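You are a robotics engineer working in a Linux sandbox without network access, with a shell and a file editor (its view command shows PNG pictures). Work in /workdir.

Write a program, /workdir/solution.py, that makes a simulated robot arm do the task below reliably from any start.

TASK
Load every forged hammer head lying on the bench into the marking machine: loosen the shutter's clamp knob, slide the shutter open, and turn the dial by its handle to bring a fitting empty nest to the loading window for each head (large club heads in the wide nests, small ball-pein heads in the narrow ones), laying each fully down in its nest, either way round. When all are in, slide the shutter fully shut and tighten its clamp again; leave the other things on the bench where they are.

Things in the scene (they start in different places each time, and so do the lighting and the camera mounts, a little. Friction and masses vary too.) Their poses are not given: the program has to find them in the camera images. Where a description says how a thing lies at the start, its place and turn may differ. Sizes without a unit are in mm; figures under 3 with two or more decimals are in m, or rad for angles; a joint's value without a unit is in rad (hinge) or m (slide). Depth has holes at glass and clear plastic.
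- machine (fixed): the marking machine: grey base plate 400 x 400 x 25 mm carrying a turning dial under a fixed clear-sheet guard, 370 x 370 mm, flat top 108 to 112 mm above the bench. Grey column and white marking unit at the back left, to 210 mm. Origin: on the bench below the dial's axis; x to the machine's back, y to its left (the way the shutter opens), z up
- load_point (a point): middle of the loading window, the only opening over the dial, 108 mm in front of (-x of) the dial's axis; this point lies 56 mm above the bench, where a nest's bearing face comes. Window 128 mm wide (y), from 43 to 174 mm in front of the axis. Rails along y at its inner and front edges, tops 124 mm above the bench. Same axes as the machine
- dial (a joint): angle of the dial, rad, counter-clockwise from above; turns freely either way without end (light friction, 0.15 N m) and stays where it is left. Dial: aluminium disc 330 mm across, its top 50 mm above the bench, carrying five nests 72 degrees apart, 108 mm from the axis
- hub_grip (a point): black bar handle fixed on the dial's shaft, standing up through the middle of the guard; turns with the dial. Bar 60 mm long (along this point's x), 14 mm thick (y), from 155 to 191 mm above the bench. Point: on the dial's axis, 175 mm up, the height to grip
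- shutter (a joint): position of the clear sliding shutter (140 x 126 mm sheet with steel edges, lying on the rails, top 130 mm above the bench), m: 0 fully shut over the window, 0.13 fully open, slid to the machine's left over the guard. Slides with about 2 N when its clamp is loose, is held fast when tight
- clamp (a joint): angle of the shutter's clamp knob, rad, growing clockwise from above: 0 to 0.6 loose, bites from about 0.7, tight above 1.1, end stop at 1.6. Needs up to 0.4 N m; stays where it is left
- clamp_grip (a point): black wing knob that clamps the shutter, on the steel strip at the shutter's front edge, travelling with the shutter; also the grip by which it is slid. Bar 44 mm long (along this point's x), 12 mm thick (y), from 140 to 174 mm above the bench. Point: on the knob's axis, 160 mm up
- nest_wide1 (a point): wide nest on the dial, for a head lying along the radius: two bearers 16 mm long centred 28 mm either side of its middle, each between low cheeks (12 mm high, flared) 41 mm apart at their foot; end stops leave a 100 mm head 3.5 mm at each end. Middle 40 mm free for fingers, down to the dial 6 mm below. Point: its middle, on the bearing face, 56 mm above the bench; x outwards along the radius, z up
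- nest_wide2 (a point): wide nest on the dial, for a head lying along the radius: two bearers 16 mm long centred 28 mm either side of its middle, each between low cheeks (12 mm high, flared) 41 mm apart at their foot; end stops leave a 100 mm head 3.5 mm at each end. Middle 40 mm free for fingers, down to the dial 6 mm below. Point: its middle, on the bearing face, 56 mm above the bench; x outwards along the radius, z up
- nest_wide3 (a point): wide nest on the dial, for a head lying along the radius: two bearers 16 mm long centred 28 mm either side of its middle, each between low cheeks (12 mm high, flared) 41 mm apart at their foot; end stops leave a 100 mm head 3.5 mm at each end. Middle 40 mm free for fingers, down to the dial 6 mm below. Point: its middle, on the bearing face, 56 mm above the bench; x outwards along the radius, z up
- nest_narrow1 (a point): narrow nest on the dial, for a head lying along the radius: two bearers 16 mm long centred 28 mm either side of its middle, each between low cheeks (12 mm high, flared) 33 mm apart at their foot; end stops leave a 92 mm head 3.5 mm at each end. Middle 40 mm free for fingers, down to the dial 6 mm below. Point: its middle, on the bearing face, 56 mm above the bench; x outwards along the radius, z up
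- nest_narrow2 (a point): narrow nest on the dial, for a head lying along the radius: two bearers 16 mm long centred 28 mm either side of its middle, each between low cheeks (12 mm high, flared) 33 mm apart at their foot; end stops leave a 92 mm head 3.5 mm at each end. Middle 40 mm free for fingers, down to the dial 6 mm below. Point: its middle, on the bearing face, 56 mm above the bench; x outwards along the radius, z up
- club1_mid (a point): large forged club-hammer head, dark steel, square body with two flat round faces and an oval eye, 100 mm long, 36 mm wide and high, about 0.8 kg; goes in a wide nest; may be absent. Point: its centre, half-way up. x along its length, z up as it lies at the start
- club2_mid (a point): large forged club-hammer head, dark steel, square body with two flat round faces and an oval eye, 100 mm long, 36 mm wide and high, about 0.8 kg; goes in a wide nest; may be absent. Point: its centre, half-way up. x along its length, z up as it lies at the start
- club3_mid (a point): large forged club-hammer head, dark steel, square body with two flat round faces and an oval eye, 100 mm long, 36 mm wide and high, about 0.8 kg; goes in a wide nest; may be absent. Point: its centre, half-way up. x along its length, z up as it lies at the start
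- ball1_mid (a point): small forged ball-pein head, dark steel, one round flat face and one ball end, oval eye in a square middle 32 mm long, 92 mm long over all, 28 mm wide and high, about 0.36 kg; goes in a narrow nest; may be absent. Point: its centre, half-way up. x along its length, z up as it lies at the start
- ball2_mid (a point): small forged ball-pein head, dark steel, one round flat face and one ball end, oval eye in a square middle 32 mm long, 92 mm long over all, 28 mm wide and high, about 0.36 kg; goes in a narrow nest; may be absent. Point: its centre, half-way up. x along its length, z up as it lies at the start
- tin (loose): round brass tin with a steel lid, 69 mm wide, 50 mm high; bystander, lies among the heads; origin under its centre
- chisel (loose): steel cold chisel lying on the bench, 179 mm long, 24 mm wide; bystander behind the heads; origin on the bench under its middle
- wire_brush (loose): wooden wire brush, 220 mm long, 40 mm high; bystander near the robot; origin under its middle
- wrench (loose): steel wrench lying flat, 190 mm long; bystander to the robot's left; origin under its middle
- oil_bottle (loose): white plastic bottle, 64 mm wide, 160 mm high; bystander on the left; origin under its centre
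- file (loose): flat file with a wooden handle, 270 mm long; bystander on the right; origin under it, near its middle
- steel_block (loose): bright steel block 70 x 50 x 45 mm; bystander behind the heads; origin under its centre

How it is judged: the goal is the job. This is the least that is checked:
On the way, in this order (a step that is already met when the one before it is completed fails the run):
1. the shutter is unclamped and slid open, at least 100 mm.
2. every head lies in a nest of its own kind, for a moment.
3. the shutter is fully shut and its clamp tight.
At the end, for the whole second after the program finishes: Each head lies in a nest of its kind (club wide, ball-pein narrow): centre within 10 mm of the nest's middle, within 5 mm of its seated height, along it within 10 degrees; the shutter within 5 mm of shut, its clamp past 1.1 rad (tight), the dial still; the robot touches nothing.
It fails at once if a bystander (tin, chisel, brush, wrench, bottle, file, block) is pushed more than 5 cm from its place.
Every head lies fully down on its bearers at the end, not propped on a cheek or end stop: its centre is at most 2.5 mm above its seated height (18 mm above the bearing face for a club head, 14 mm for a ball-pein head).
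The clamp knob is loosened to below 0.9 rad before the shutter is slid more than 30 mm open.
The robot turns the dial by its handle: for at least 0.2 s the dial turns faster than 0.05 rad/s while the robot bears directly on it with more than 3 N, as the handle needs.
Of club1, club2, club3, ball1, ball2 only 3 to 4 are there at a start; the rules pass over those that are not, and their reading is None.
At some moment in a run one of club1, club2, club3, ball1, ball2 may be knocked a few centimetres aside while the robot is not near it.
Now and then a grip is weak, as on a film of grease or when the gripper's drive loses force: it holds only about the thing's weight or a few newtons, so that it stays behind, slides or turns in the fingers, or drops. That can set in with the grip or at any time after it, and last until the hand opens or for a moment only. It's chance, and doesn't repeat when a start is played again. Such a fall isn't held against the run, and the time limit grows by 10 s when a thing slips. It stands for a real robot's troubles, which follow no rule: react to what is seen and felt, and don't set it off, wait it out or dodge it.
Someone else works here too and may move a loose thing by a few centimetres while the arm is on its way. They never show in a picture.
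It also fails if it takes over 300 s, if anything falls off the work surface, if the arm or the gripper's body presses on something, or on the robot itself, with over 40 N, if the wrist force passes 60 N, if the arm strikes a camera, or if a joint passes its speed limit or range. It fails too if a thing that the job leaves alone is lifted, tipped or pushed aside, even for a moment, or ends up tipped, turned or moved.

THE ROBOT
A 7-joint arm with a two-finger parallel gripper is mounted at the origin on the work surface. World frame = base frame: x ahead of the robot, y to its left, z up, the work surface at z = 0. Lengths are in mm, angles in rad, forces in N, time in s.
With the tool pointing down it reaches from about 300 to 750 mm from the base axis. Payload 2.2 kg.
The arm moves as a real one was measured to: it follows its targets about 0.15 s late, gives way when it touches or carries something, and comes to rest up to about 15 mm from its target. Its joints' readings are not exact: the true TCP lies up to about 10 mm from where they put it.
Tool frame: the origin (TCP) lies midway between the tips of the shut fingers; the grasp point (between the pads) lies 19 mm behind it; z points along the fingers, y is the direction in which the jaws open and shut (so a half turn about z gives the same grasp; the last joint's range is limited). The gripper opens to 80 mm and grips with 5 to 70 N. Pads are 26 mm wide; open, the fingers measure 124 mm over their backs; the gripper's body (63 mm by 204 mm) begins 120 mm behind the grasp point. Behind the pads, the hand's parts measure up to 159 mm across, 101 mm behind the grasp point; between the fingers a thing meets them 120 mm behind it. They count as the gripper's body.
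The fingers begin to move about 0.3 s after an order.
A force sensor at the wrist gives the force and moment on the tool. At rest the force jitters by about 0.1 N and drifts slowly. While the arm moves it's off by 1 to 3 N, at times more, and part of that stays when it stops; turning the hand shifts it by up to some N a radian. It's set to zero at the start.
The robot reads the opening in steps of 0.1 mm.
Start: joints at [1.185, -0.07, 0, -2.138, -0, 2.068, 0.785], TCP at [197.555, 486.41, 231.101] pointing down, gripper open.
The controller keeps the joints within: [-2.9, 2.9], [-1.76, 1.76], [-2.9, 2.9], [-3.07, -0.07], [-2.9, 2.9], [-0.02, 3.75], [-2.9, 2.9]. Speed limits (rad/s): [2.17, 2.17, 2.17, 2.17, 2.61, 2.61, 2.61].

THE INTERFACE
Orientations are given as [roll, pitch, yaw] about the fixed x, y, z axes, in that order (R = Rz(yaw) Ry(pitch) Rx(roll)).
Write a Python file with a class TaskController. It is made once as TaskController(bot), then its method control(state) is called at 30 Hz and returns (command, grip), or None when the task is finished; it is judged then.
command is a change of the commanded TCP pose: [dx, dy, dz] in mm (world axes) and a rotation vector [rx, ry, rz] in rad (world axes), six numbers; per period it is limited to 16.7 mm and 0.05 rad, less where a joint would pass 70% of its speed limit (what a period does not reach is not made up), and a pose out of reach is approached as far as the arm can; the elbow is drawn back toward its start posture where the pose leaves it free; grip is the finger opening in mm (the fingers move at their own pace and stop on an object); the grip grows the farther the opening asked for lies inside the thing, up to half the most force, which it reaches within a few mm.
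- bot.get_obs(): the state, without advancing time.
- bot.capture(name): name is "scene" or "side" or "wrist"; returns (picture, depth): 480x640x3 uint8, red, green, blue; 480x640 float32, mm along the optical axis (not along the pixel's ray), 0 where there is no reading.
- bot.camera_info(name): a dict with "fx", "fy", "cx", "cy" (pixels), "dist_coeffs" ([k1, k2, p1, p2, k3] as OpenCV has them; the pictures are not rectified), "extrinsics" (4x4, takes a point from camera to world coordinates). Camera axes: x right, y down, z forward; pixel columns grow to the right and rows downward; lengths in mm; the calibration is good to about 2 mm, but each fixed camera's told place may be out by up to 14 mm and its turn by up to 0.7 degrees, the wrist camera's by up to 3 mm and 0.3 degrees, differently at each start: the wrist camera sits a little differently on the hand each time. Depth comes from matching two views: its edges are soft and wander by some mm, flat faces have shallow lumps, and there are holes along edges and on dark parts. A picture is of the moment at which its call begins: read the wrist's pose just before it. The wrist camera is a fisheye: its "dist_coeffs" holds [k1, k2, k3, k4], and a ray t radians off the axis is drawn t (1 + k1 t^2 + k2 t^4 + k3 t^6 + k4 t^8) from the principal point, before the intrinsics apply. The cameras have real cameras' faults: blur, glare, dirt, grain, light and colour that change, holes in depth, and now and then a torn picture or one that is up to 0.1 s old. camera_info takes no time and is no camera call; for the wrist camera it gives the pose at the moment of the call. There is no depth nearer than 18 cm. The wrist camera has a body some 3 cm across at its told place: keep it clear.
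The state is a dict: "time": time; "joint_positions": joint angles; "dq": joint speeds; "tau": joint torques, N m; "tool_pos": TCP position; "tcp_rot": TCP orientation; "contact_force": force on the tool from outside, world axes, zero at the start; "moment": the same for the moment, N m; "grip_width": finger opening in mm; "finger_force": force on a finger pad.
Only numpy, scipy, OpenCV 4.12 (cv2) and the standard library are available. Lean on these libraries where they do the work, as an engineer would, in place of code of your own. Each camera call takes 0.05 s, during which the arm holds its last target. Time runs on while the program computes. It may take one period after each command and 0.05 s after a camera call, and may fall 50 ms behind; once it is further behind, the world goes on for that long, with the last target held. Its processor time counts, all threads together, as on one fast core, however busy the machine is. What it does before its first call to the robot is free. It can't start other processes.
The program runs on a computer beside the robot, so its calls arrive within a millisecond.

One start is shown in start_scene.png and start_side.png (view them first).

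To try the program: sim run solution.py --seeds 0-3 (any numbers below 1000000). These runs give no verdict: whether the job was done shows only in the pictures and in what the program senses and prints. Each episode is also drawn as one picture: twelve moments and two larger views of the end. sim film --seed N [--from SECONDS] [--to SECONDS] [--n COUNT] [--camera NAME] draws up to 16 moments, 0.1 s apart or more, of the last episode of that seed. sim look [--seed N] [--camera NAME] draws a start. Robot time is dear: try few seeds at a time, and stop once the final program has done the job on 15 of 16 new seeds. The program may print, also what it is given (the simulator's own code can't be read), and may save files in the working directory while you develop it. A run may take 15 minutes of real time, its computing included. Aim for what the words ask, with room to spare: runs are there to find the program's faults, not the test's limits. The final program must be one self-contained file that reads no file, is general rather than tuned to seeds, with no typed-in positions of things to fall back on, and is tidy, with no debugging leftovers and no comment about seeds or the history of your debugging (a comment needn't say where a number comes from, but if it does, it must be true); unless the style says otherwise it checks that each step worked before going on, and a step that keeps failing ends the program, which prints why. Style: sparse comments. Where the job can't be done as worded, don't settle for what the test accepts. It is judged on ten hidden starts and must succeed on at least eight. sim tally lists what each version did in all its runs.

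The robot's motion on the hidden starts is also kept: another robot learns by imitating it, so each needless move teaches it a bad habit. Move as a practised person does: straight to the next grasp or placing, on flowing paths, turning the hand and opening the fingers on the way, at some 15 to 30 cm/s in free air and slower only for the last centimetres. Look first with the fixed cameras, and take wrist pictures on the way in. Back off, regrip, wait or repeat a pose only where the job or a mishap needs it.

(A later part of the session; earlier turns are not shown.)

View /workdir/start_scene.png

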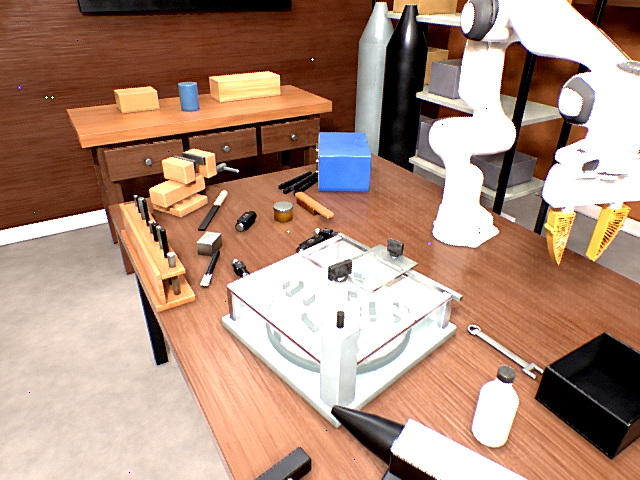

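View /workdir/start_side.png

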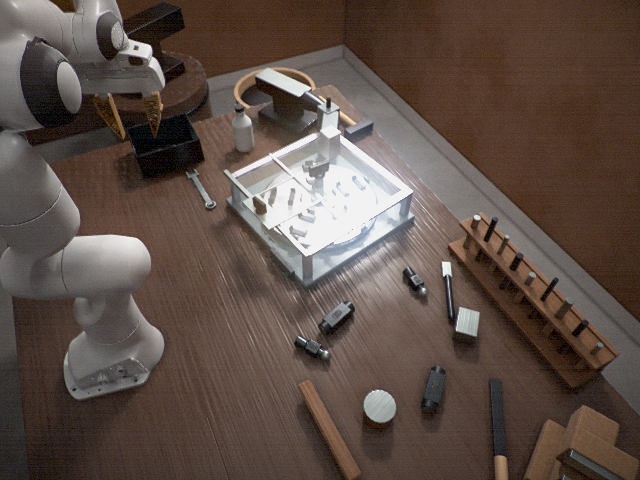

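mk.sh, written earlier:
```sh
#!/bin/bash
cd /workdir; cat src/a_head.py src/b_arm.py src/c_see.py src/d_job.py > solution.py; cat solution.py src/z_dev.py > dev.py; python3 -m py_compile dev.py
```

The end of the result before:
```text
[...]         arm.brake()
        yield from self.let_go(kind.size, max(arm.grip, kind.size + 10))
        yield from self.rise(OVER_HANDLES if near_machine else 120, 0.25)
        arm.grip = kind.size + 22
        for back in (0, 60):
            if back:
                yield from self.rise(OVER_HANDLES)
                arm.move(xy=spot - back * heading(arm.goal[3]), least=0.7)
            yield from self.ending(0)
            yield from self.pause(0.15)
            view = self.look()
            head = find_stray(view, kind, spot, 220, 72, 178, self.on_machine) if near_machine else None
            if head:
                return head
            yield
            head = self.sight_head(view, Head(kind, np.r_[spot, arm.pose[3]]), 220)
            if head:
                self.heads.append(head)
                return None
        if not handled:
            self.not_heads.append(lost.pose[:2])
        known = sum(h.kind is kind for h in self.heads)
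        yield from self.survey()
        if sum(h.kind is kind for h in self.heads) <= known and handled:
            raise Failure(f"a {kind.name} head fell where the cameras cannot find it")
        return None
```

```bash
cd /workdir && cat mk.sh && wc -l src/*.py solution.py && cat solution.py
```

```bash
cd /workdir && sim tally; cat ed.py; cat src/z_dev.py
```

```text
#!/bin/bash
cd /workdir; cat src/a_head.py src/b_arm.py src/c_see.py src/d_job.py > solution.py; cat solution.py src/z_dev.py > dev.py; python3 -m py_compile dev.py
    35 src/a_head.py
   144 src/b_arm.py
   414 src/c_see.py
   729 src/d_job.py
    52 src/probe2.py
    61 src/z_dev.py
  1322 solution.py
  2757 total
"""Loads the hammer heads on the bench into the marking machine's dial."""
from collections import deque
from dataclasses import dataclass
from itertools import permutations

import cv2
import numpy as np
from scipy.optimize import least_squares
from scipy.spatial.transform import Rotation

cv2.setNumThreads(1)

PERIOD = 1 / 30


class Failure(Exception):
    pass


def rot2(a):
    return np.array([[np.cos(a), -np.sin(a)], [np.sin(a), np.cos(a)]])


def wrap(a, period=2 * np.pi):
    return (a + period / 2) % period - period / 2


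def to_world(pose, xy):
    return np.asarray(xy, float) @ rot2(pose[2]).T + pose[:2]


def to_local(pose, xy):
    return (np.asarray(xy, float) - pose[:2]) @ rot2(pose[2])


# ---------------------------------------------------------------- motion

LINKS = [(0, 333, 0), (0, 0, -1), (0, 316, 1), (82.5, 0, 1), (-82.5, 384, -1), (0, 0, 1), (88, 0, 1)]
# Springs, dampers and dry friction of the arm, fitted to its response in free air (SI units).
JOINT_SPRING = np.diag([48, 30, 81, 23, 23, 26, 12.5])
JOINT_DAMPER = np.diag([8.6, 6.4, 10.9, 5.2, 2.7, 2.2, 1.15])
JOINT_FRICTION = np.array([0.44, 1.22, 0.37, 1.04, 0.55, 0.88, 0.55])
FLANGE_SPRING = np.diag([750] * 3 + [15] * 3)
FLANGE_DAMPER = np.diag([40] * 3 + [2.3] * 3)
TOOL_LENGTH = 205.3
METRES = np.array([1e-3] * 3 + [1] * 3)[:, None]
JOINT_STEP = np.array([2.17] * 4 + [2.61] * 3) * 0.62 * PERIOD
TRIM_LIMIT = np.array([22, 22, 22, 0.08, 0.08, 0.15])


def jacobian(joints, tcp):
    frame, axes, origins = np.eye(4), [], []
    for (a, d, sa), q in zip(LINKS, joints):
        ca, c, s = 1 - abs(sa), np.cos(q), np.sin(q)
        frame = frame @ [[c, -s, 0, a], [s * ca, c * ca, -sa, -d * sa], [s * sa, c * sa, ca, d * ca], [0, 0, 0, 1]]
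        axes.append(frame[:3, 2])
        origins.append(frame[:3, 3])
    return np.vstack([np.cross(axes, tcp - np.array(origins)).T, np.transpose(axes)])


def ease(u):
    """Share of a move done at share u of its time: sine ramps and a short cruise."""
    u, ramp = min(max(u, 0.0), 1.0), 0.4
    if u > 0.5:
        return 1 - ease(1 - u)
    done = (u - ramp / np.pi * np.sin(np.pi * u / ramp)) / 2 if u < ramp else u - ramp / 2
    return done / (1 - ramp)


class Arm:
    """Follows a sum of overlapping smooth moves in (x, y, z, yaw), the tool pointing down."""

    def __init__(self, state):
        self.sent_pos = np.array(state["tool_pos"], float)
        self.sent_rot = Rotation.from_euler("xyz", state["tcp_rot"])
        self.pose = np.r_[self.sent_pos, state["tcp_rot"][2]]
        self.goal = self.pose.copy()
        self.ref = self.pose.copy()
        self.expected = self.pose.copy()
        self.moves = []
        self.history = deque(maxlen=12)
        self.clock = 0.0
        self.time = state["time"]
        self.lean = np.zeros(2)  # tilt error of the joint readings, radial and tangential
        self.lean_used = np.zeros(2)
        self.trim, self.push, self.error, self.sliding = np.zeros(6), np.zeros(6), np.zeros(6), np.zeros(7)
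        self.stiff = np.ones(6)  # 0 on axes that are left to give way
        self.force = np.zeros(3)
        self.grip = 80.0
        self.payload = 0.0
        self.sense(state)

    def sense(self, state):
        self.state = state
        self.rot = Rotation.from_euler("xyz", state["tcp_rot"])
        self.pose = np.r_[state["tool_pos"], self.pose[3] + wrap(state["tcp_rot"][2] - self.pose[3])]
        self.force += 0.5 * (state["contact_force"] - self.force)
        self.width = state["grip_width"]

    def move(self, xy=None, z=None, yaw=None, speed=200.0, least=0.4, delay=0.0):
        """Adds a move to those under way and returns its duration."""
        goal = self.goal.copy()
        for part, value in ((slice(0, 2), xy), (2, z), (3, yaw)):
            if value is not None:
                goal[part] = value
        delta = goal - self.goal
        swing = np.arctan2(goal[1], goal[0]) - np.arctan2(self.goal[1], self.goal[0])
        turn = max(abs(delta[3]), abs(delta[3] - swing))
        duration = max(np.linalg.norm(delta[:3]) / speed, turn / 0.85, least)
        self.moves.append((delta, self.clock + delay, duration))
        self.goal = goal
        return duration

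    def brake(self):
        """Drops all moves; the hand runs out to its present target."""
        self.moves, self.goal = [], self.ref.copy()

    def halt(self):
        """Drops all moves and takes the target back to where the hand is."""
        self.moves = []
        self.goal, self.ref, self.expected = self.pose.copy(), self.pose.copy(), self.pose.copy()
        self.history.clear()
        self.error[:] = 0

    def left(self, axes=slice(0, 4)):
        """Seconds until the moves along the given axes end."""
        return max([t + span - self.clock for d, t, span in self.moves if np.any(d[axes])], default=0.0)

    def attitude(self, pose):
        """Orientation, as the joints read it, in which the tool truly points down."""
        tilt = rot2(np.arctan2(pose[1], pose[0])) @ self.lean_used
        return Rotation.from_rotvec([*-tilt, 0]) * Rotation.from_euler("xyz", [np.pi, 0, pose[3]])

    def lead(self, jac, inverse, velocity, error):
        """How far the target must run ahead to overcome damping, dry friction and the payload."""
        joints, dq = self.state["joint_positions"], self.state["dq"]
        flange = jacobian(joints, self.pose[:3] - self.rot.apply([0, 0, TOOL_LENGTH])) * METRES
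        rate = inverse @ velocity
        heading = rate + 0.5 * (dq - inverse @ jac @ dq) + 0.8 * inverse @ error
        self.sliding = np.clip(self.sliding + np.clip(heading * PERIOD / 0.002, -1, 1), -1, 1)
        torque = ((JOINT_DAMPER + flange.T @ FLANGE_DAMPER @ flange) @ rate + 0.95 * JOINT_FRICTION * self.sliding
                  + (jac * METRES)[2] * self.payload)
        return jac @ (np.linalg.solve(JOINT_SPRING + flange.T @ FLANGE_SPRING @ flange, torque) - 0.12 * rate)

    def command(self):
        dt = float(np.clip(self.state["time"] - self.time, PERIOD, 0.12))
        tick = min(dt, 2 * PERIOD)
        self.time, self.clock = self.state["time"], self.clock + tick
        self.moves = [m for m in self.moves if m[1] + m[2] > self.clock]
        ref = self.goal - sum(d * (1 - ease((self.clock - t) / span)) for d, t, span in self.moves)
        step, self.ref = ref - self.ref, ref
        self.lean_used += (self.lean - self.lean_used) * 0.15

        # Feedback acts on the error from where the lagging arm ought to be by now.
        self.history.append((self.time, ref))
        times, refs = zip(*self.history)
        late = np.array([np.interp(self.time - 0.125, times, axis) for axis in np.transpose(refs)])
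        self.expected += (late - self.expected) * (1 - np.exp(-dt / 0.1))
        error = np.r_[self.expected[:3] - self.pose[:3], (self.attitude(self.expected) * self.rot.inv()).as_rotvec()]
        error = np.clip(error, -TRIM_LIMIT / 3, TRIM_LIMIT / 3)
        growth, self.error = (error - self.error) / dt * self.stiff, error
        error = error * self.stiff
        calm = 1 / (1 + (np.linalg.norm(step[:3]) / 3) ** 2 + (step[3] / 0.03) ** 2)
        self.trim = np.clip(self.trim + 1.5 * calm * error * tick, -TRIM_LIMIT, TRIM_LIMIT)

        jac = jacobian(self.state["joint_positions"], self.pose[:3])
        inverse = np.linalg.pinv(jac)
        self.push += 0.25 * (self.lead(jac, inverse, np.r_[step[:3], 0, 0, step[3]] / tick, error) - self.push)
        offset = self.trim + self.push + 0.35 * error + 0.05 * growth

        turn = Rotation.from_rotvec(offset[3:]) * self.attitude(ref) * self.sent_rot.inv()
        out = np.r_[ref[:3] + offset[:3] - self.sent_pos, turn.as_rotvec()]
        out /= max(1, np.linalg.norm(out[:3]) / 16, np.linalg.norm(out[3:]) / 0.049,
                   np.max(abs(inverse @ out) / JOINT_STEP))
        self.sent_pos += out[:3]
        self.sent_rot = Rotation.from_rotvec(out[3:]) * self.sent_rot
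        return out, self.grip


# ---------------------------------------------------------------- shapes

DIAL_TOP, BEARING, GUARD_TOP = 50.0, 56.0, 112.0
NEST_RADIUS, NEST_STEP = 108.0, 2 * np.pi / 5
KNOB_X, KNOB_TOP, HUB_TOP, SHUTTER_TRAVEL = -192.0, 174.0, 191.0, 130.0
CELL = 4  # of the height maps in which heads are searched for
FINGER_TAPER = (0, 38, 50, 80, 120), (3, 22, 26, 34, 40)  # thickness against distance from the tip


@dataclass(frozen=True)
class Kind:
    name: str
    length: float
    size: float
    weight: float


CLUB, BALL = Kind("club", 100, 36, 7.8), Kind("ball-pein", 92, 28, 3.5)
LAYOUT = (CLUB, BALL, CLUB, BALL, CLUB)  # nests counter-clockwise, the first in line with the handle


def solid(*outside):
    """Signed distance to the intersection of slabs, given the distance outside each."""
    outside = np.array(outside)
    return np.linalg.norm(np.maximum(outside, 0), axis=0) + np.minimum(outside.max(0), 0)


def head_shape(kind, x, y, z):
    """Signed distance to a head lying on z = 0, ball end towards -x, filled in underneath."""
    half = kind.size / 2
    radial = np.hypot(y, np.maximum(z - half, 0))
    if kind is CLUB:
        return np.minimum(solid(abs(x) - 34, abs(y) - half, z - kind.size), solid(abs(x) - 50, radial - 17))
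    return np.min([solid(abs(x) - 16, abs(y) - half, z - kind.size), solid(abs(x - 32) - 14, radial - 13.3),
                   solid(abs(x) - 30, radial - 9.5), np.hypot(x + 34, radial) - 12], 0)


def nest_shape(kind, x, y, z):
    x, y, foot = abs(x), abs(y), kind.size / 2 + 2.5
    along = abs(x - 28) - 8
    return np.min([solid(along, y - foot - 6, z - BEARING),
                   solid(along, abs(y - foot - 3.2 - 0.26 * (z - BEARING)) - 3, z - BEARING - 12),
                   solid(abs(x - kind.length / 2 - 6.5) - 3, y - 12, z - BEARING - 10)], 0)


def dial_shape(x, y, z):
    """Signed distance to the nests, the first of which lies along +x."""
    index = np.round(np.arctan2(y, x) / NEST_STEP).astype(int) % 5
    c, s = np.cos(index * NEST_STEP), np.sin(index * NEST_STEP)
    u, v = c * x + s * y - NEST_RADIUS, c * y - s * x
    out = np.empty(len(x))
    for kind in (CLUB, BALL):
        pick = np.array([k is kind for k in LAYOUT])[index]
        out[pick] = nest_shape(kind, u[pick], v[pick], z[pick])
    return out


def frame_shape(x, y):
    """Signed distance, in plan, to the guard's steel frame and the shutter's rails."""
    return np.min([solid(abs(x - 175) - 10, abs(y) - 185), solid(abs(x) - 185, abs(abs(y) - 175) - 10),
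                   solid(abs(x + 38.5) - 4.5, abs(y) - 185), solid(abs(x + 179) - 5, abs(y - 10) - 195)], 0)


def thin(points, count):
    return points[np.linspace(0, len(points) - 1, min(count, len(points))).astype(int)]


def fit_pose(shape, points, start, give, scale=1.5, rounds=12):
    """Plan pose that brings shape(x, y, z) to zero on the points, held near start by give."""
    start, give = np.array(start, float), np.array(give, float)

    def residuals(step):
        x, y = to_local(start + step * give, points[:, :2]).T
        return np.r_[shape(x, y, points[:, 2]), step]

    def jac(step):
        base = residuals(step)
        return np.transpose([(residuals(step + d) - base) / d.max() for d in np.diag([0.3, 0.3, 0.004] / give)])

    found = least_squares(residuals, np.zeros(3), jac, loss="cauchy", f_scale=scale, max_nfev=rounds,
                          xtol=1e-3, ftol=1e-3)
    return start + found.x * give, found.fun[:-3]


def on_floor(shape, floor):
    return lambda x, y, z: np.minimum(shape(x, y, z), np.maximum(z - floor - 2.5, 0))


# ---------------------------------------------------------------- cameras

def pixel_rays(info):
    pixels = np.stack(np.meshgrid(np.arange(640.0), np.arange(480.0)), -1).reshape(-1, 2)
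    plane = (pixels - [info["cx"], info["cy"]]) / [info["fx"], info["fy"]]
    k = np.asarray(info["dist_coeffs"], float)
    if len(k) == 4:
        radius, t = np.linalg.norm(plane, axis=1), np.linspace(0, 1.15, 500)
        angle = np.interp(radius, t * np.polyval([*k[::-1], 1], t * t), t, right=np.nan)
        plane *= (np.tan(angle) / radius)[:, None]
    elif k.any():
        plane = cv2.undistortPoints(plane[:, None], np.eye(3), k)[:, 0]
    return np.c_[plane, np.ones(len(plane))].astype(np.float32)


def bench_plane(points, pivot):
    """Tilt that levels the bench and its height under the pivot, or None if little of it shows."""
    points = points[(abs(points[:, 2]) < 40) & (np.hypot(points[:, 0] - 450, points[:, 1]) < 650)] - pivot
    if len(points) < 350:
        return None
    rows = np.c_[points[:, :2], np.ones(len(points))]
    plane = np.array([0, 0, np.percentile(points[:, 2], 35)])
    for band in (14, 8, 4, 2.5, 2.5):
        near = abs(rows @ plane - points[:, 2]) < band
        plane = np.linalg.lstsq(rows[near], points[near, 2], rcond=None)[0]
    return (np.array([-plane[1], plane[0]]), plane[2] + pivot[2]) if near.sum() > 250 else None


class View:
    """One depth picture as points, turned about a pivot until the bench is level at z = 0."""

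    def __init__(self, rays, extrinsics, picture, depth, pivot, known=((0, 0), 0)):
        depth = depth.ravel()
        seen = np.flatnonzero((depth > 0) & np.isfinite(rays[:, 0]))
        local = rays[seen] * depth[seen, None]
        rot, eye = extrinsics[:3, :3], extrinsics[:3, 3] - pivot
        self.nearest = local[local[:, 2] < 205] @ rot.T + eye + pivot
        self.plane = bench_plane(local[::37] @ rot.T + eye + pivot, pivot)
        self.tilt, self.floor = self.plane or known
        level = Rotation.from_rotvec([*self.tilt, 0]).as_matrix()
        self.rot, self.eye = level @ rot, level @ eye + pivot - [0, 0, self.floor]
        self.points = local @ self.rot.T.astype(np.float32) + self.eye.astype(np.float32)
        self.colours = picture.reshape(-1, 3)[seen]

    def around(self, xy, reach, low, high):
        p = self.points
        p = p[(p[:, 2] > low) & (p[:, 2] < high) & (abs(p[:, 0] - xy[0]) < reach)]
        return p[np.hypot(p[:, 0] - xy[0], p[:, 1] - xy[1]) < reach].astype(float)


class HeightMap:
    def __init__(self, points, low, high, cell):
        self.low, self.cell = np.array(low, float), cell
        self.shape = tuple(np.ceil((high - self.low) / cell).astype(int))
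        count = self.total(points)
        self.seen = count > 0
        self.height = self.total(points, points[:, 2]) / np.maximum(count, 1)

    def total(self, points, values=None):
        i, j = np.floor((points[:, :2] - self.low) / self.cell).astype(int).T
        inside = (i >= 0) & (j >= 0) & (i < self.shape[0]) & (j < self.shape[1])
        sums = np.bincount((i * self.shape[1] + j)[inside], None if values is None else values[inside],
< truncated lines 340-1029 >
...ns(free, len(wanted))
                    if sorted(LAYOUT[i].name for i in order) == wanted), key=cost)[0]

    def present_nest(self, index):
        turn = self.turn_needed(index)
        if abs(turn) < CENTRED:
            return
        if not yaw_choices(self.dial[2], self.dial, turn):
            yield from self.turn_dial(turn / 2)
        yield from self.turn_dial(self.turn_needed(index))
        if abs(self.turn_needed(index)) > 1.4 * CENTRED:
            raise Mishap("the nest did not come to the window")

    def turn_dial(self, turn):
        arm = self.arm
        yield from self.rise(OVER_HANDLES)
        choices = yaw_choices(self.dial[2], self.dial, turn)
        if not choices:
            raise Mishap("the wrist cannot turn that far")
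        yaw = min(choices, key=lambda y: abs(y - arm.goal[3]) + 0.7 * abs(y + turn - self.machine[2]))
        arm.grip = HANDLE_OPENING
        arm.move(xy=self.dial[:2], yaw=yaw, speed=150, least=0.9)
        yield from self.take_handle(HUB_GRIP, 14)
        start = self.dial[2] - yaw
        arm.move(yaw=yaw + turn, least=0.7)
        turned = yield from self.work_handle(14, 0.9)
        yield from self.survey()
        turned = turned and (yield from self.work_handle(14))
        yield from self.let_go(14, HANDLE_OPENING)
        self.dial[2] = start + arm.pose[3]
        yield from self.clear_handle()
        view = self.look()
        bar = find_bar(view, self.dial, HUB_TOP, 60)
        if not turned or (bar and abs(wrap(bar[0][2] - self.dial[2], np.pi)) > 0.1):
            yield from self.find_dial()

    # ---- heads

    def load_nest(self, index):
        kind, stray, spot = LAYOUT[index], None, None
        for _ in range(TRIES + 3):
            head, stray = stray, None
            if head is None:
                yield from self.attempt("turning the dial", self.present_nest, index)
                choices = [h for h in self.heads if h.kind is kind]
                if not choices:
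                    return
                head = min(choices, key=lambda h: np.linalg.norm(h.pose[:2] - self.machine[:2]))
                self.heads = [h for h in self.heads if h is not head]
            try:
                grasp = yield from (self.reach_stray(head) if head.base else self.reach_head(head))
                if grasp is None:
                    raise Mishap("the head is not where it was seen")
                hold = yield from self.grip_head(*grasp)
                spot = spot if head.base else self.arm.pose.copy()
                try:
                    return (yield from self.place(index, *hold))
                except NoWayIn as why:
                    last = self.report(f"loading a {kind.name} head", why)
                    yield from self.put_back(spot)
            except Mishap as why:
                last = self.report(f"loading a {kind.name} head", why)
                stray = yield from self.attempt("looking for the head", self.find_again, head, spot is not None)
        raise Failure(f"loading a {kind.name} head kept failing, last because {last}")

    def on_machine(self, points):
        """Which points may belong to a head lying on the guard or in the window."""
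        x, y = to_local(self.machine, points[:, :2]).T
        z = points[:, 2]
        window = (abs(x + 108) < 63) & (abs(y) < 61)
        for index in self.filled:
            u, v = abs(to_local(nest_pose(self.dial, index), points[:, :2]).T)
            window &= (u > 54) | (v > 22)
        guard = (abs(x + 15) < 215) & (abs(y) < 215) & (np.hypot(x, y) > 36) & ((x < 35) | (y < 35))
        return (window & (z < 108)) | (guard & (z > 133) & (np.hypot(*(points[:, :2] - self.knob[:2]).T) > 30))

    def sight_head(self, view, head, reach=130):
        """The head near where it was last seen, or None."""
        fitted = fit_head(view, head)
        if fitted and fitted.score > 0.9:
            return fitted
        near = finish(search_heads(view, head.pose[:2] - reach, head.pose[:2] + reach, self.kernels))
        others = [h.pose[:2] for h in self.heads]
        for guess in sorted(near, key=lambda h: np.linalg.norm(h.pose[:2] - head.pose[:2])):
            if guess.kind is head.kind and self.on_bench(guess) and all(np.linalg.norm(guess.pose[:2] - p) > 20 for p in others):
                fitted = fit_head(view, guess)
                if fitted and fitted.score > 0.8:
                    return fitted
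        return None

    def grasp_yaw(self, head):
        return min(yaw_choices(head.pose[2], head.pose),
                   key=lambda y: abs(y - self.arm.goal[3]) + abs(y - self.machine[2]))

    def reach_head(self, head):
        """Brings the open fingers over a head on the bench; returns it and the tip height to grip at."""
        arm, yaw = self.arm, self.grasp_yaw(head)
        arm.grip = head.kind.size + 22
        if np.linalg.norm(head.pose[:2] - arm.goal[:2]) > 12 or abs(yaw - arm.goal[3]) > 0.2:
            travel = arm.move(xy=head.pose[:2], yaw=yaw, speed=185, least=0.7)
            arm.move(z=self.floor + 145, least=max(0.6 * travel, 0.6), delay=0.45 * travel)
            yield from self.ending(0.5)

        # Pictures on the way in, until one taken low agrees with the one before.
        misses, around = 0, []
        for _ in range(20):
            view = self.look()
            found = self.sight_head(view, head)
            if found is None:
                misses += 1
                if misses == 4:
                    return None
            else:
                shift = np.linalg.norm(found.pose[:2] - head.pose[:2])
                found.pose[2] = head.pose[2] + wrap(found.pose[2] - head.pose[2], np.pi)
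                head = found
                self.steer(head.pose[:2], head.pose[2])
                points, half = surroundings(view, head, self.height())
                around = (around[-3:] if shift < 8 else []) + [points]
                tip, gap = plan_grasp(np.vstack(around), half)
                freeing = gap < 1 and shift < 2.5 and plan_freeing(np.vstack(around), head.kind)
                if freeing:
                    yield from self.draw_clear(head, *freeing)
                    around = []
                    continue
                if self.height() < 132:
                    arm.grip = 2 * (half + max(gap, 3))
                if shift < 2.5 and self.height() < 98:
                    return head, tip
                yield from self.wait(lambda: np.linalg.norm(arm.ref[:2] - arm.goal[:2]) < 14, 2)
                low = self.floor + (44 if shift < 2.5 and gap >= 1 else 66)
                if abs(arm.goal[2] - low) > 5:
                    arm.move(z=low, speed=95, least=0.8)
            yield from self.pause(0.22)
        raise Mishap("the head was not seen steadily")

    def draw_clear(self, head, along, tip, gap, shift):
        """Takes a hemmed-in head by its free end and draws it into the open."""
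        arm, size = self.arm, head.kind.size
        self.report(f"loading a {head.kind.name} head", "no room for the fingers, drawing it clear")
        arm.grip = size + 2 * max(gap, 3)
        self.steer(to_world(head.pose, [along, 0]), head.pose[2])
        yield from self.wait(lambda: arm.left(XY) <= 0 and arm.width < arm.grip + 3, 2)
        arm.move(z=self.floor + tip, speed=70, least=0.9)
        if not ((yield from self.lower(lambda: arm.left(Z) < 0.1)) and (yield from self.close_on(size - 6, 9))):
            raise Mishap("the head's free end could not be gripped")
        arm.stiff[:2] = 1
        arm.move(xy=to_world(head.pose, shift + [along, 0]), least=1.0)
        yield from self.ending(0)
        yield from self.let_go(arm.width, size + 10)
        head.pose[:2] = to_world(head.pose, shift)
        yield from self.rise(105, 0.3)
        arm.move(xy=head.pose[:2], least=0.5)
        yield from self.ending(0)

    def reach_stray(self, head):
        """The same for a head that fell or sits askew on the machine."""
        arm = self.arm
        x, y = to_local(self.machine, head.pose[:2])
        if head.in_window and abs(y) > 12:
            turn = np.arctan2(y, -x)
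            yield from self.turn_dial(turn)
            head.pose = np.r_[to_world(self.machine, rot2(turn) @ [x, y]), head.pose[2] + turn]
        yield from self.rise(OVER_HANDLES)
        yaw, arm.grip = self.grasp_yaw(head), 66.0
        arm.move(xy=head.pose[:2] - 30 * heading(yaw), yaw=yaw, speed=150, least=0.6)
        yield from self.ending(0)
        yield from self.pause(0.3)
        view = self.look()
        self.see_dial(view)
        rough = find_stray(view, head.kind, head.pose[:2], 80, 72, 178, self.on_machine)
        if rough is None:
            return None
        fitted = fit_head(view, rough)
        head = fitted if fitted and fitted.score > 0.9 else rough
        points, half = surroundings(view, head, self.height())
        tip, gap = plan_grasp(points, half)
        arm.grip = 2 * (half + np.clip(gap, 4, 6 if head.in_window else 11))
        self.steer(head.pose[:2], head.pose[2])
        yield from self.ending(0.1)
        arm.move(z=self.floor + head.base + 35, speed=70, least=0.8)
        if not (yield from self.lower(lambda: arm.left(Z) < 0.3)):
            raise Mishap("the fingers came down on something")
        return head, tip

    def grip_head(self, head, tip):
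        """Returns the head's offset along the hand's x and the height of the tips above its base."""
        arm, kind = self.arm, head.kind
        yield from self.wait(lambda: self.lined_up(5) and arm.width < arm.grip + 9, 1.5)
        arm.move(z=self.floor + head.base + tip, speed=55, least=max(arm.left(Z) + 0.45, 0.7))
        if not (yield from self.lower(lambda: arm.left(Z) < 0.1)):
            raise Mishap("the fingers came down on something")
        if not (yield from self.close_on(kind.size, 0.45 * kind.size if head.base else 4)):
            raise Mishap("the fingers did not close on the head")
        self.held, arm.payload = kind, kind.weight
        return (head.pose[:2] - arm.pose[:2]) @ heading(arm.pose[3]), self.height() - head.base

    def place(self, index, along, tip):
        arm, kind = self.arm, LAYOUT[index]

        def target():
            if abs(self.turn_needed(index)) * NEST_RADIUS > 31 - kind.size / 2:
                raise NoWayIn("the nest is too far to the side of the window")
            nest = nest_pose(self.dial, index)
            return nest[:2] - along * heading(nest[2]), self.machine[2] + wrap(nest[2] - self.machine[2])

        xy, yaw = target()
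        in_window = DIAL_TOP < self.height() < GUARD_TOP
        yield from self.rise(max(self.height() + 22, 100) if in_window else max(CARRY, self.height() + 45),
                             0.1 if in_window else 0.45)
        arm.move(xy=xy, yaw=yaw, speed=185, least=0.7)
        seen = False
        for distance in (100, 45, 10, 3, 3):
            if seen and distance < 45:
                break
            yield from self.wait(lambda: np.linalg.norm(arm.pose[:2] - arm.goal[:2]) < distance, 4)
            if self.see_dial(self.look()):
                seen = True
                self.steer(*target())
            yield
        yield from self.wait(lambda: self.lined_up(40) and arm.left() < 0.42, 3)
        seat = BEARING + tip
        arm.move(z=self.floor + seat + 20, speed=90, least=0.7)
        for height in (seat + 78, seat + 50):
            if not (yield from self.lower(lambda: self.height() < height, kind.weight + 5)):
                raise NoWayIn("the head met something on its way in")
            view = self.look()
            if self.see_dial(view, close=True) or self.see_dial(view):
                self.steer(*target())
            yield
        if (yield from self.lower(lambda: self.lined_up(2) or arm.left() <= 0, kind.weight + 5)):
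            yield from self.wait(lambda: self.lined_up(2), 1.0)
            arm.move(z=self.floor + seat - 1.5, least=0.85)
            yield from self.lower(lambda: arm.left(Z) <= 0, kind.weight + 5)
        arm.stiff[2], arm.payload = 0, 0.0
        yield from self.let_go(arm.width, arm.width + 12)
        self.filled.append(index)
        try:
            yield from self.check_seating(index)
        except Mishap:
            self.filled.pop()
            raise

    def check_seating(self, index):
        arm = self.arm
        yield from self.rise(OVER_HANDLES, 0.6)
        if not self.heads:
            yield from self.survey()
        yield from self.wait(lambda: self.height() > 135)
        for _ in range(3):
            view = self.look()
            excess = seating(view, self.dial, index)
            if excess and -3.5 < excess[0] < 1.8 and excess[1] < 3:
                self.see_dial(view)
                return
            arm.grip = 70.0
            yield from self.pause(0.35)
        raise Mishap("the head does not lie fully down in its nest")

    def put_back(self, spot):
        """Lays the held head down where it was picked up."""
        arm, kind = self.arm, self.held
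        yield from self.rise(CARRY, 0.1)
        arm.move(xy=spot[:2], yaw=spot[3], speed=185, least=0.8)
        yield from self.ending(0.3)
        arm.move(z=spot[2] + 20, speed=120, least=0.8)
        arm.move(z=spot[2], least=0.8, delay=arm.left(Z) - 0.4)
        yield from self.lower(lambda: arm.left(Z) <= 0, kind.weight + 5)
        arm.stiff[2] = 0
        yield from self.let_go(arm.width, arm.width + 12)
        self.heads.append(Head(kind, spot[[0, 1, 3]]))
        yield from self.rise(OVER_HANDLES)

    def find_again(self, lost, handled):
        """Opens the hand and looks for a lost head; one on the machine is returned, others are listed."""
        arm, kind = self.arm, lost.kind
        spot = arm.pose[:2].copy()
        near_machine = max(abs(to_local(self.machine, spot))) < 290
        arm.brake()
        yield from self.let_go(kind.size, max(arm.grip, kind.size + 10))
        yield from self.rise(OVER_HANDLES if near_machine else 120, 0.25)
        arm.grip = kind.size + 22
        for back in (0, 60):
            if back:
                yield from self.rise(OVER_HANDLES)
                arm.move(xy=spot - back * heading(arm.goal[3]), least=0.7)
            yield from self.ending(0)
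            yield from self.pause(0.15)
            view = self.look()
            head = find_stray(view, kind, spot, 220, 72, 178, self.on_machine) if near_machine else None
            if head:
                return head
            yield
            head = self.sight_head(view, Head(kind, np.r_[spot, arm.pose[3]]), 220)
            if head:
                self.heads.append(head)
                return None
        if not handled:
            self.not_heads.append(lost.pose[:2])
        known = sum(h.kind is kind for h in self.heads)
        yield from self.survey()
        if sum(h.kind is kind for h in self.heads) <= known and handled:
            raise Failure(f"a {kind.name} head fell where the cameras cannot find it")
        return None
```

```text
versions 1-2: 8 runs
version 3, probe1.py: 2 runs, on seeds 2-3; peak wrist force 1 N, highest fall 0 mm, largest shift of a thing to be left alone 0 mm
version 4, probe2.py: 2 runs, on seeds 0-1; peak wrist force 15 N, highest fall 0 mm, largest shift of a thing to be left alone 0 mm
version 5, probe0.py: 24 runs, on seeds 6-29; peak wrist force 0 N, highest fall 0 mm, largest shift of a thing to be left alone 0 mm
version 6, dev.py: 1 runs, on seeds 0; peak wrist force 10 N, highest fall 0 mm, largest shift of a thing to be left alone 0 mm
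version 7, dev.py: 3 runs, on seeds 0-2; peak wrist force 11 N, highest fall 0 mm, largest shift of a thing to be left alone 0 mm
version 8, dev.py: 8 runs, on seeds 3-10; peak wrist force 12 N, highest fall 0 mm, largest shift of a thing to be left alone 0 mm
version 9, inj.py: 3 runs, on seeds 9,11-12; peak wrist force 32 N, highest fall 115 mm, largest shift of a thing to be left alone 0 mm
version 10, inj.py: 3 runs, on seeds 9,12-13; peak wrist force 20 N, highest fall 79 mm, largest shift of a thing to be left alone 0 mm
version 11, inj.py: 3 runs, on seeds 12,14-15; peak wrist force 20 N, highest fall 52 mm, largest shift of a thing to be left alone 1 mm
version 12, inj.py: 3 runs, on seeds 15-16,22; peak wrist force 12 N, highest fall 120 mm, largest shift of a thing to be left alone 0 mm
version 13, inj.py: 1 runs, on seeds 22; peak wrist force 12 N, highest fall 133 mm, largest shift of a thing to be left alone 0 mm
version 14, dev.py: 7 runs, on seeds 23-29; peak wrist force 13 N, highest fall 0 mm, largest shift of a thing to be left alone 0 mm
The program as it stands hasn't run.
def sub(s,a,b,n=1):
    assert a in s,a
    return s.replace(a,b) if n==0 else s.replace(a,b,n)
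def between(s,a,b,new):
    i=s.index(a); j=s.index(b,i); return s[:i]+new+s[j:]


import pickle, time as _t
np.set_printoptions(suppress=True, precision=2, linewidth=200)
_T = TaskController
INJECT = {}
def _w(name, fmt):
    f = globals()[name]
    def g(*a, **k):
        r = f(*a, **k); _me.say(name, fmt(r, a)); return r
    globals()[name] = g
_w('find_stray', lambda r, a: r and (r.pose.round(2).tolist(), round(float(r.base), 1)))
_w('seating', lambda r, a: r and np.round(r, 2))
_w('plan_grasp', lambda r, a: np.round(r, 1)); _w('plan_freeing', lambda r, a: r)
_w('fit_dial', lambda r, a: r if r is None else (r.round(3).tolist(), len(a[2])))
class TaskController(_T):
    def __init__(s, bot):
        global _me; _me = s
        s.log, s.pics, s.txt = [], [], []
        s.key = int(abs(bot.camera_info('scene')['extrinsics'][0][3]) * 100)
        class B:
            get_obs = staticmethod(bot.get_obs); camera_info = staticmethod(bot.camera_info)
            def capture(_, n):
                st, ci = bot.get_obs(), bot.camera_info(n); r = bot.capture(n); s.pics.append((n, st, ci, *r)); return r
        super().__init__(B())
    def say(s, *a): s.txt.append(f'{s.arm.time:6.2f} #{len(s.pics)-1} z{s.arm.pose[2]-(s.floor or 0):.0f} ' + ' '.join(map(str, a)))
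    def report(s, n, w): s.say('!!', n, w); return super().report(n, w)
    def sight_head(s, v, *h):
        r = super().sight_head(v, *h); s.say('head', r and (r.kind.name, r.pose.round(2).tolist(), round(float(r.base), 1), round(r.score, 2)), 'floor', round(v.floor, 1)); return r
    def see_knob(s, v):
        r = super().see_knob(v); s.say('knob', r, to_local(s.machine, s.knob[:2]), round(s.clamp(), 2), s.machine.round(3).tolist()); return r
    def survey(s):
        yield from super().survey(); s.say('survey', [(h.kind.name[0], h.pose.round(1).tolist(), round(h.score, 2)) for h in s.heads])
    def close_on(s, *z):
        r = yield from super().close_on(*z); s.say('closed', r, s.arm.width, round(s.arm.state['finger_force'], 1), s.arm.pose - s.arm.goal, s.arm.force, np.round(np.median(s.camera_errors), 1)); return r
    def let_go(s, *a):
        s.say('release', s.arm.width, s.arm.pose - s.arm.goal, s.arm.force); yield from super().let_go(*a)
    def place(s, i, *a):
        inj = INJECT.get(s.key, [])
        if inj and inj[0][0] == 'off': a = (a[0] + inj[0][1], a[1]); s.say('INJECT', inj.pop(0)); print('  ', s.txt[-1])
        if inj and inj[0][0] == 'away': s.say('INJECT', inj.pop(0)); yield from s.rise(CARRY); s.arm.move(xy=to_world(s.machine, [-108, -60])); yield from s.ending(.5); raise NoWayIn('injected')
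        s.say('place', i, np.round(a, 1)); yield from super().place(i, *a)
    def control(s, st):
        t = _t.process_time()
        try: c = super().control(st)
        except Exception:
            import traceback; traceback.print_exc(); c = None
        a = s.arm
        ff = st['finger_force']
        if a.grip < a.width - 3 and ff < 25 and getattr(s, 'ff', 0) > 25: s.say('WEAK', round(ff, 1), a.width, to_local(s.machine, a.pose[:2]), s.held and s.held.name); print('  ', s.txt[-1])
        s.ff = ff
        inj = INJECT.get(s.key, [])
        if c is not None and inj and s.held and inj[0][0] == 'drop' and to_local(s.machine, a.pose[:2])[1] > inj[0][1] and a.pose[2] > 100:
            s.drop = 6; s.say('INJECT', inj.pop(0)); print('  ', s.txt[-1])
        if c is not None and getattr(s, 'drop', 0): s.drop -= 1; c = (c[0], 50.0)
        if c is None:
            print('key', s.key)
            open(f'/workdir/d/r_{s.key}.txt', 'w').write('\n'.join(s.txt) + '\n')
            pickle.dump((s.log, [(n, st, ci, cv2.imencode('.jpg', im)[1], cv2.imencode('.png', np.clip(dp * 8, 0, 65535).astype('u2'))[1]) for n, st, ci, im, dp in s.pics]), open(f'/workdir/d/r_{s.key}.pkl', 'wb'))
        else: s.log.append((st, a.ref.copy(), a.expected.copy(), np.r_[st['tool_pos'], a.pose[3]], a.trim.copy(), c, _t.process_time() - t))
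        return c
```

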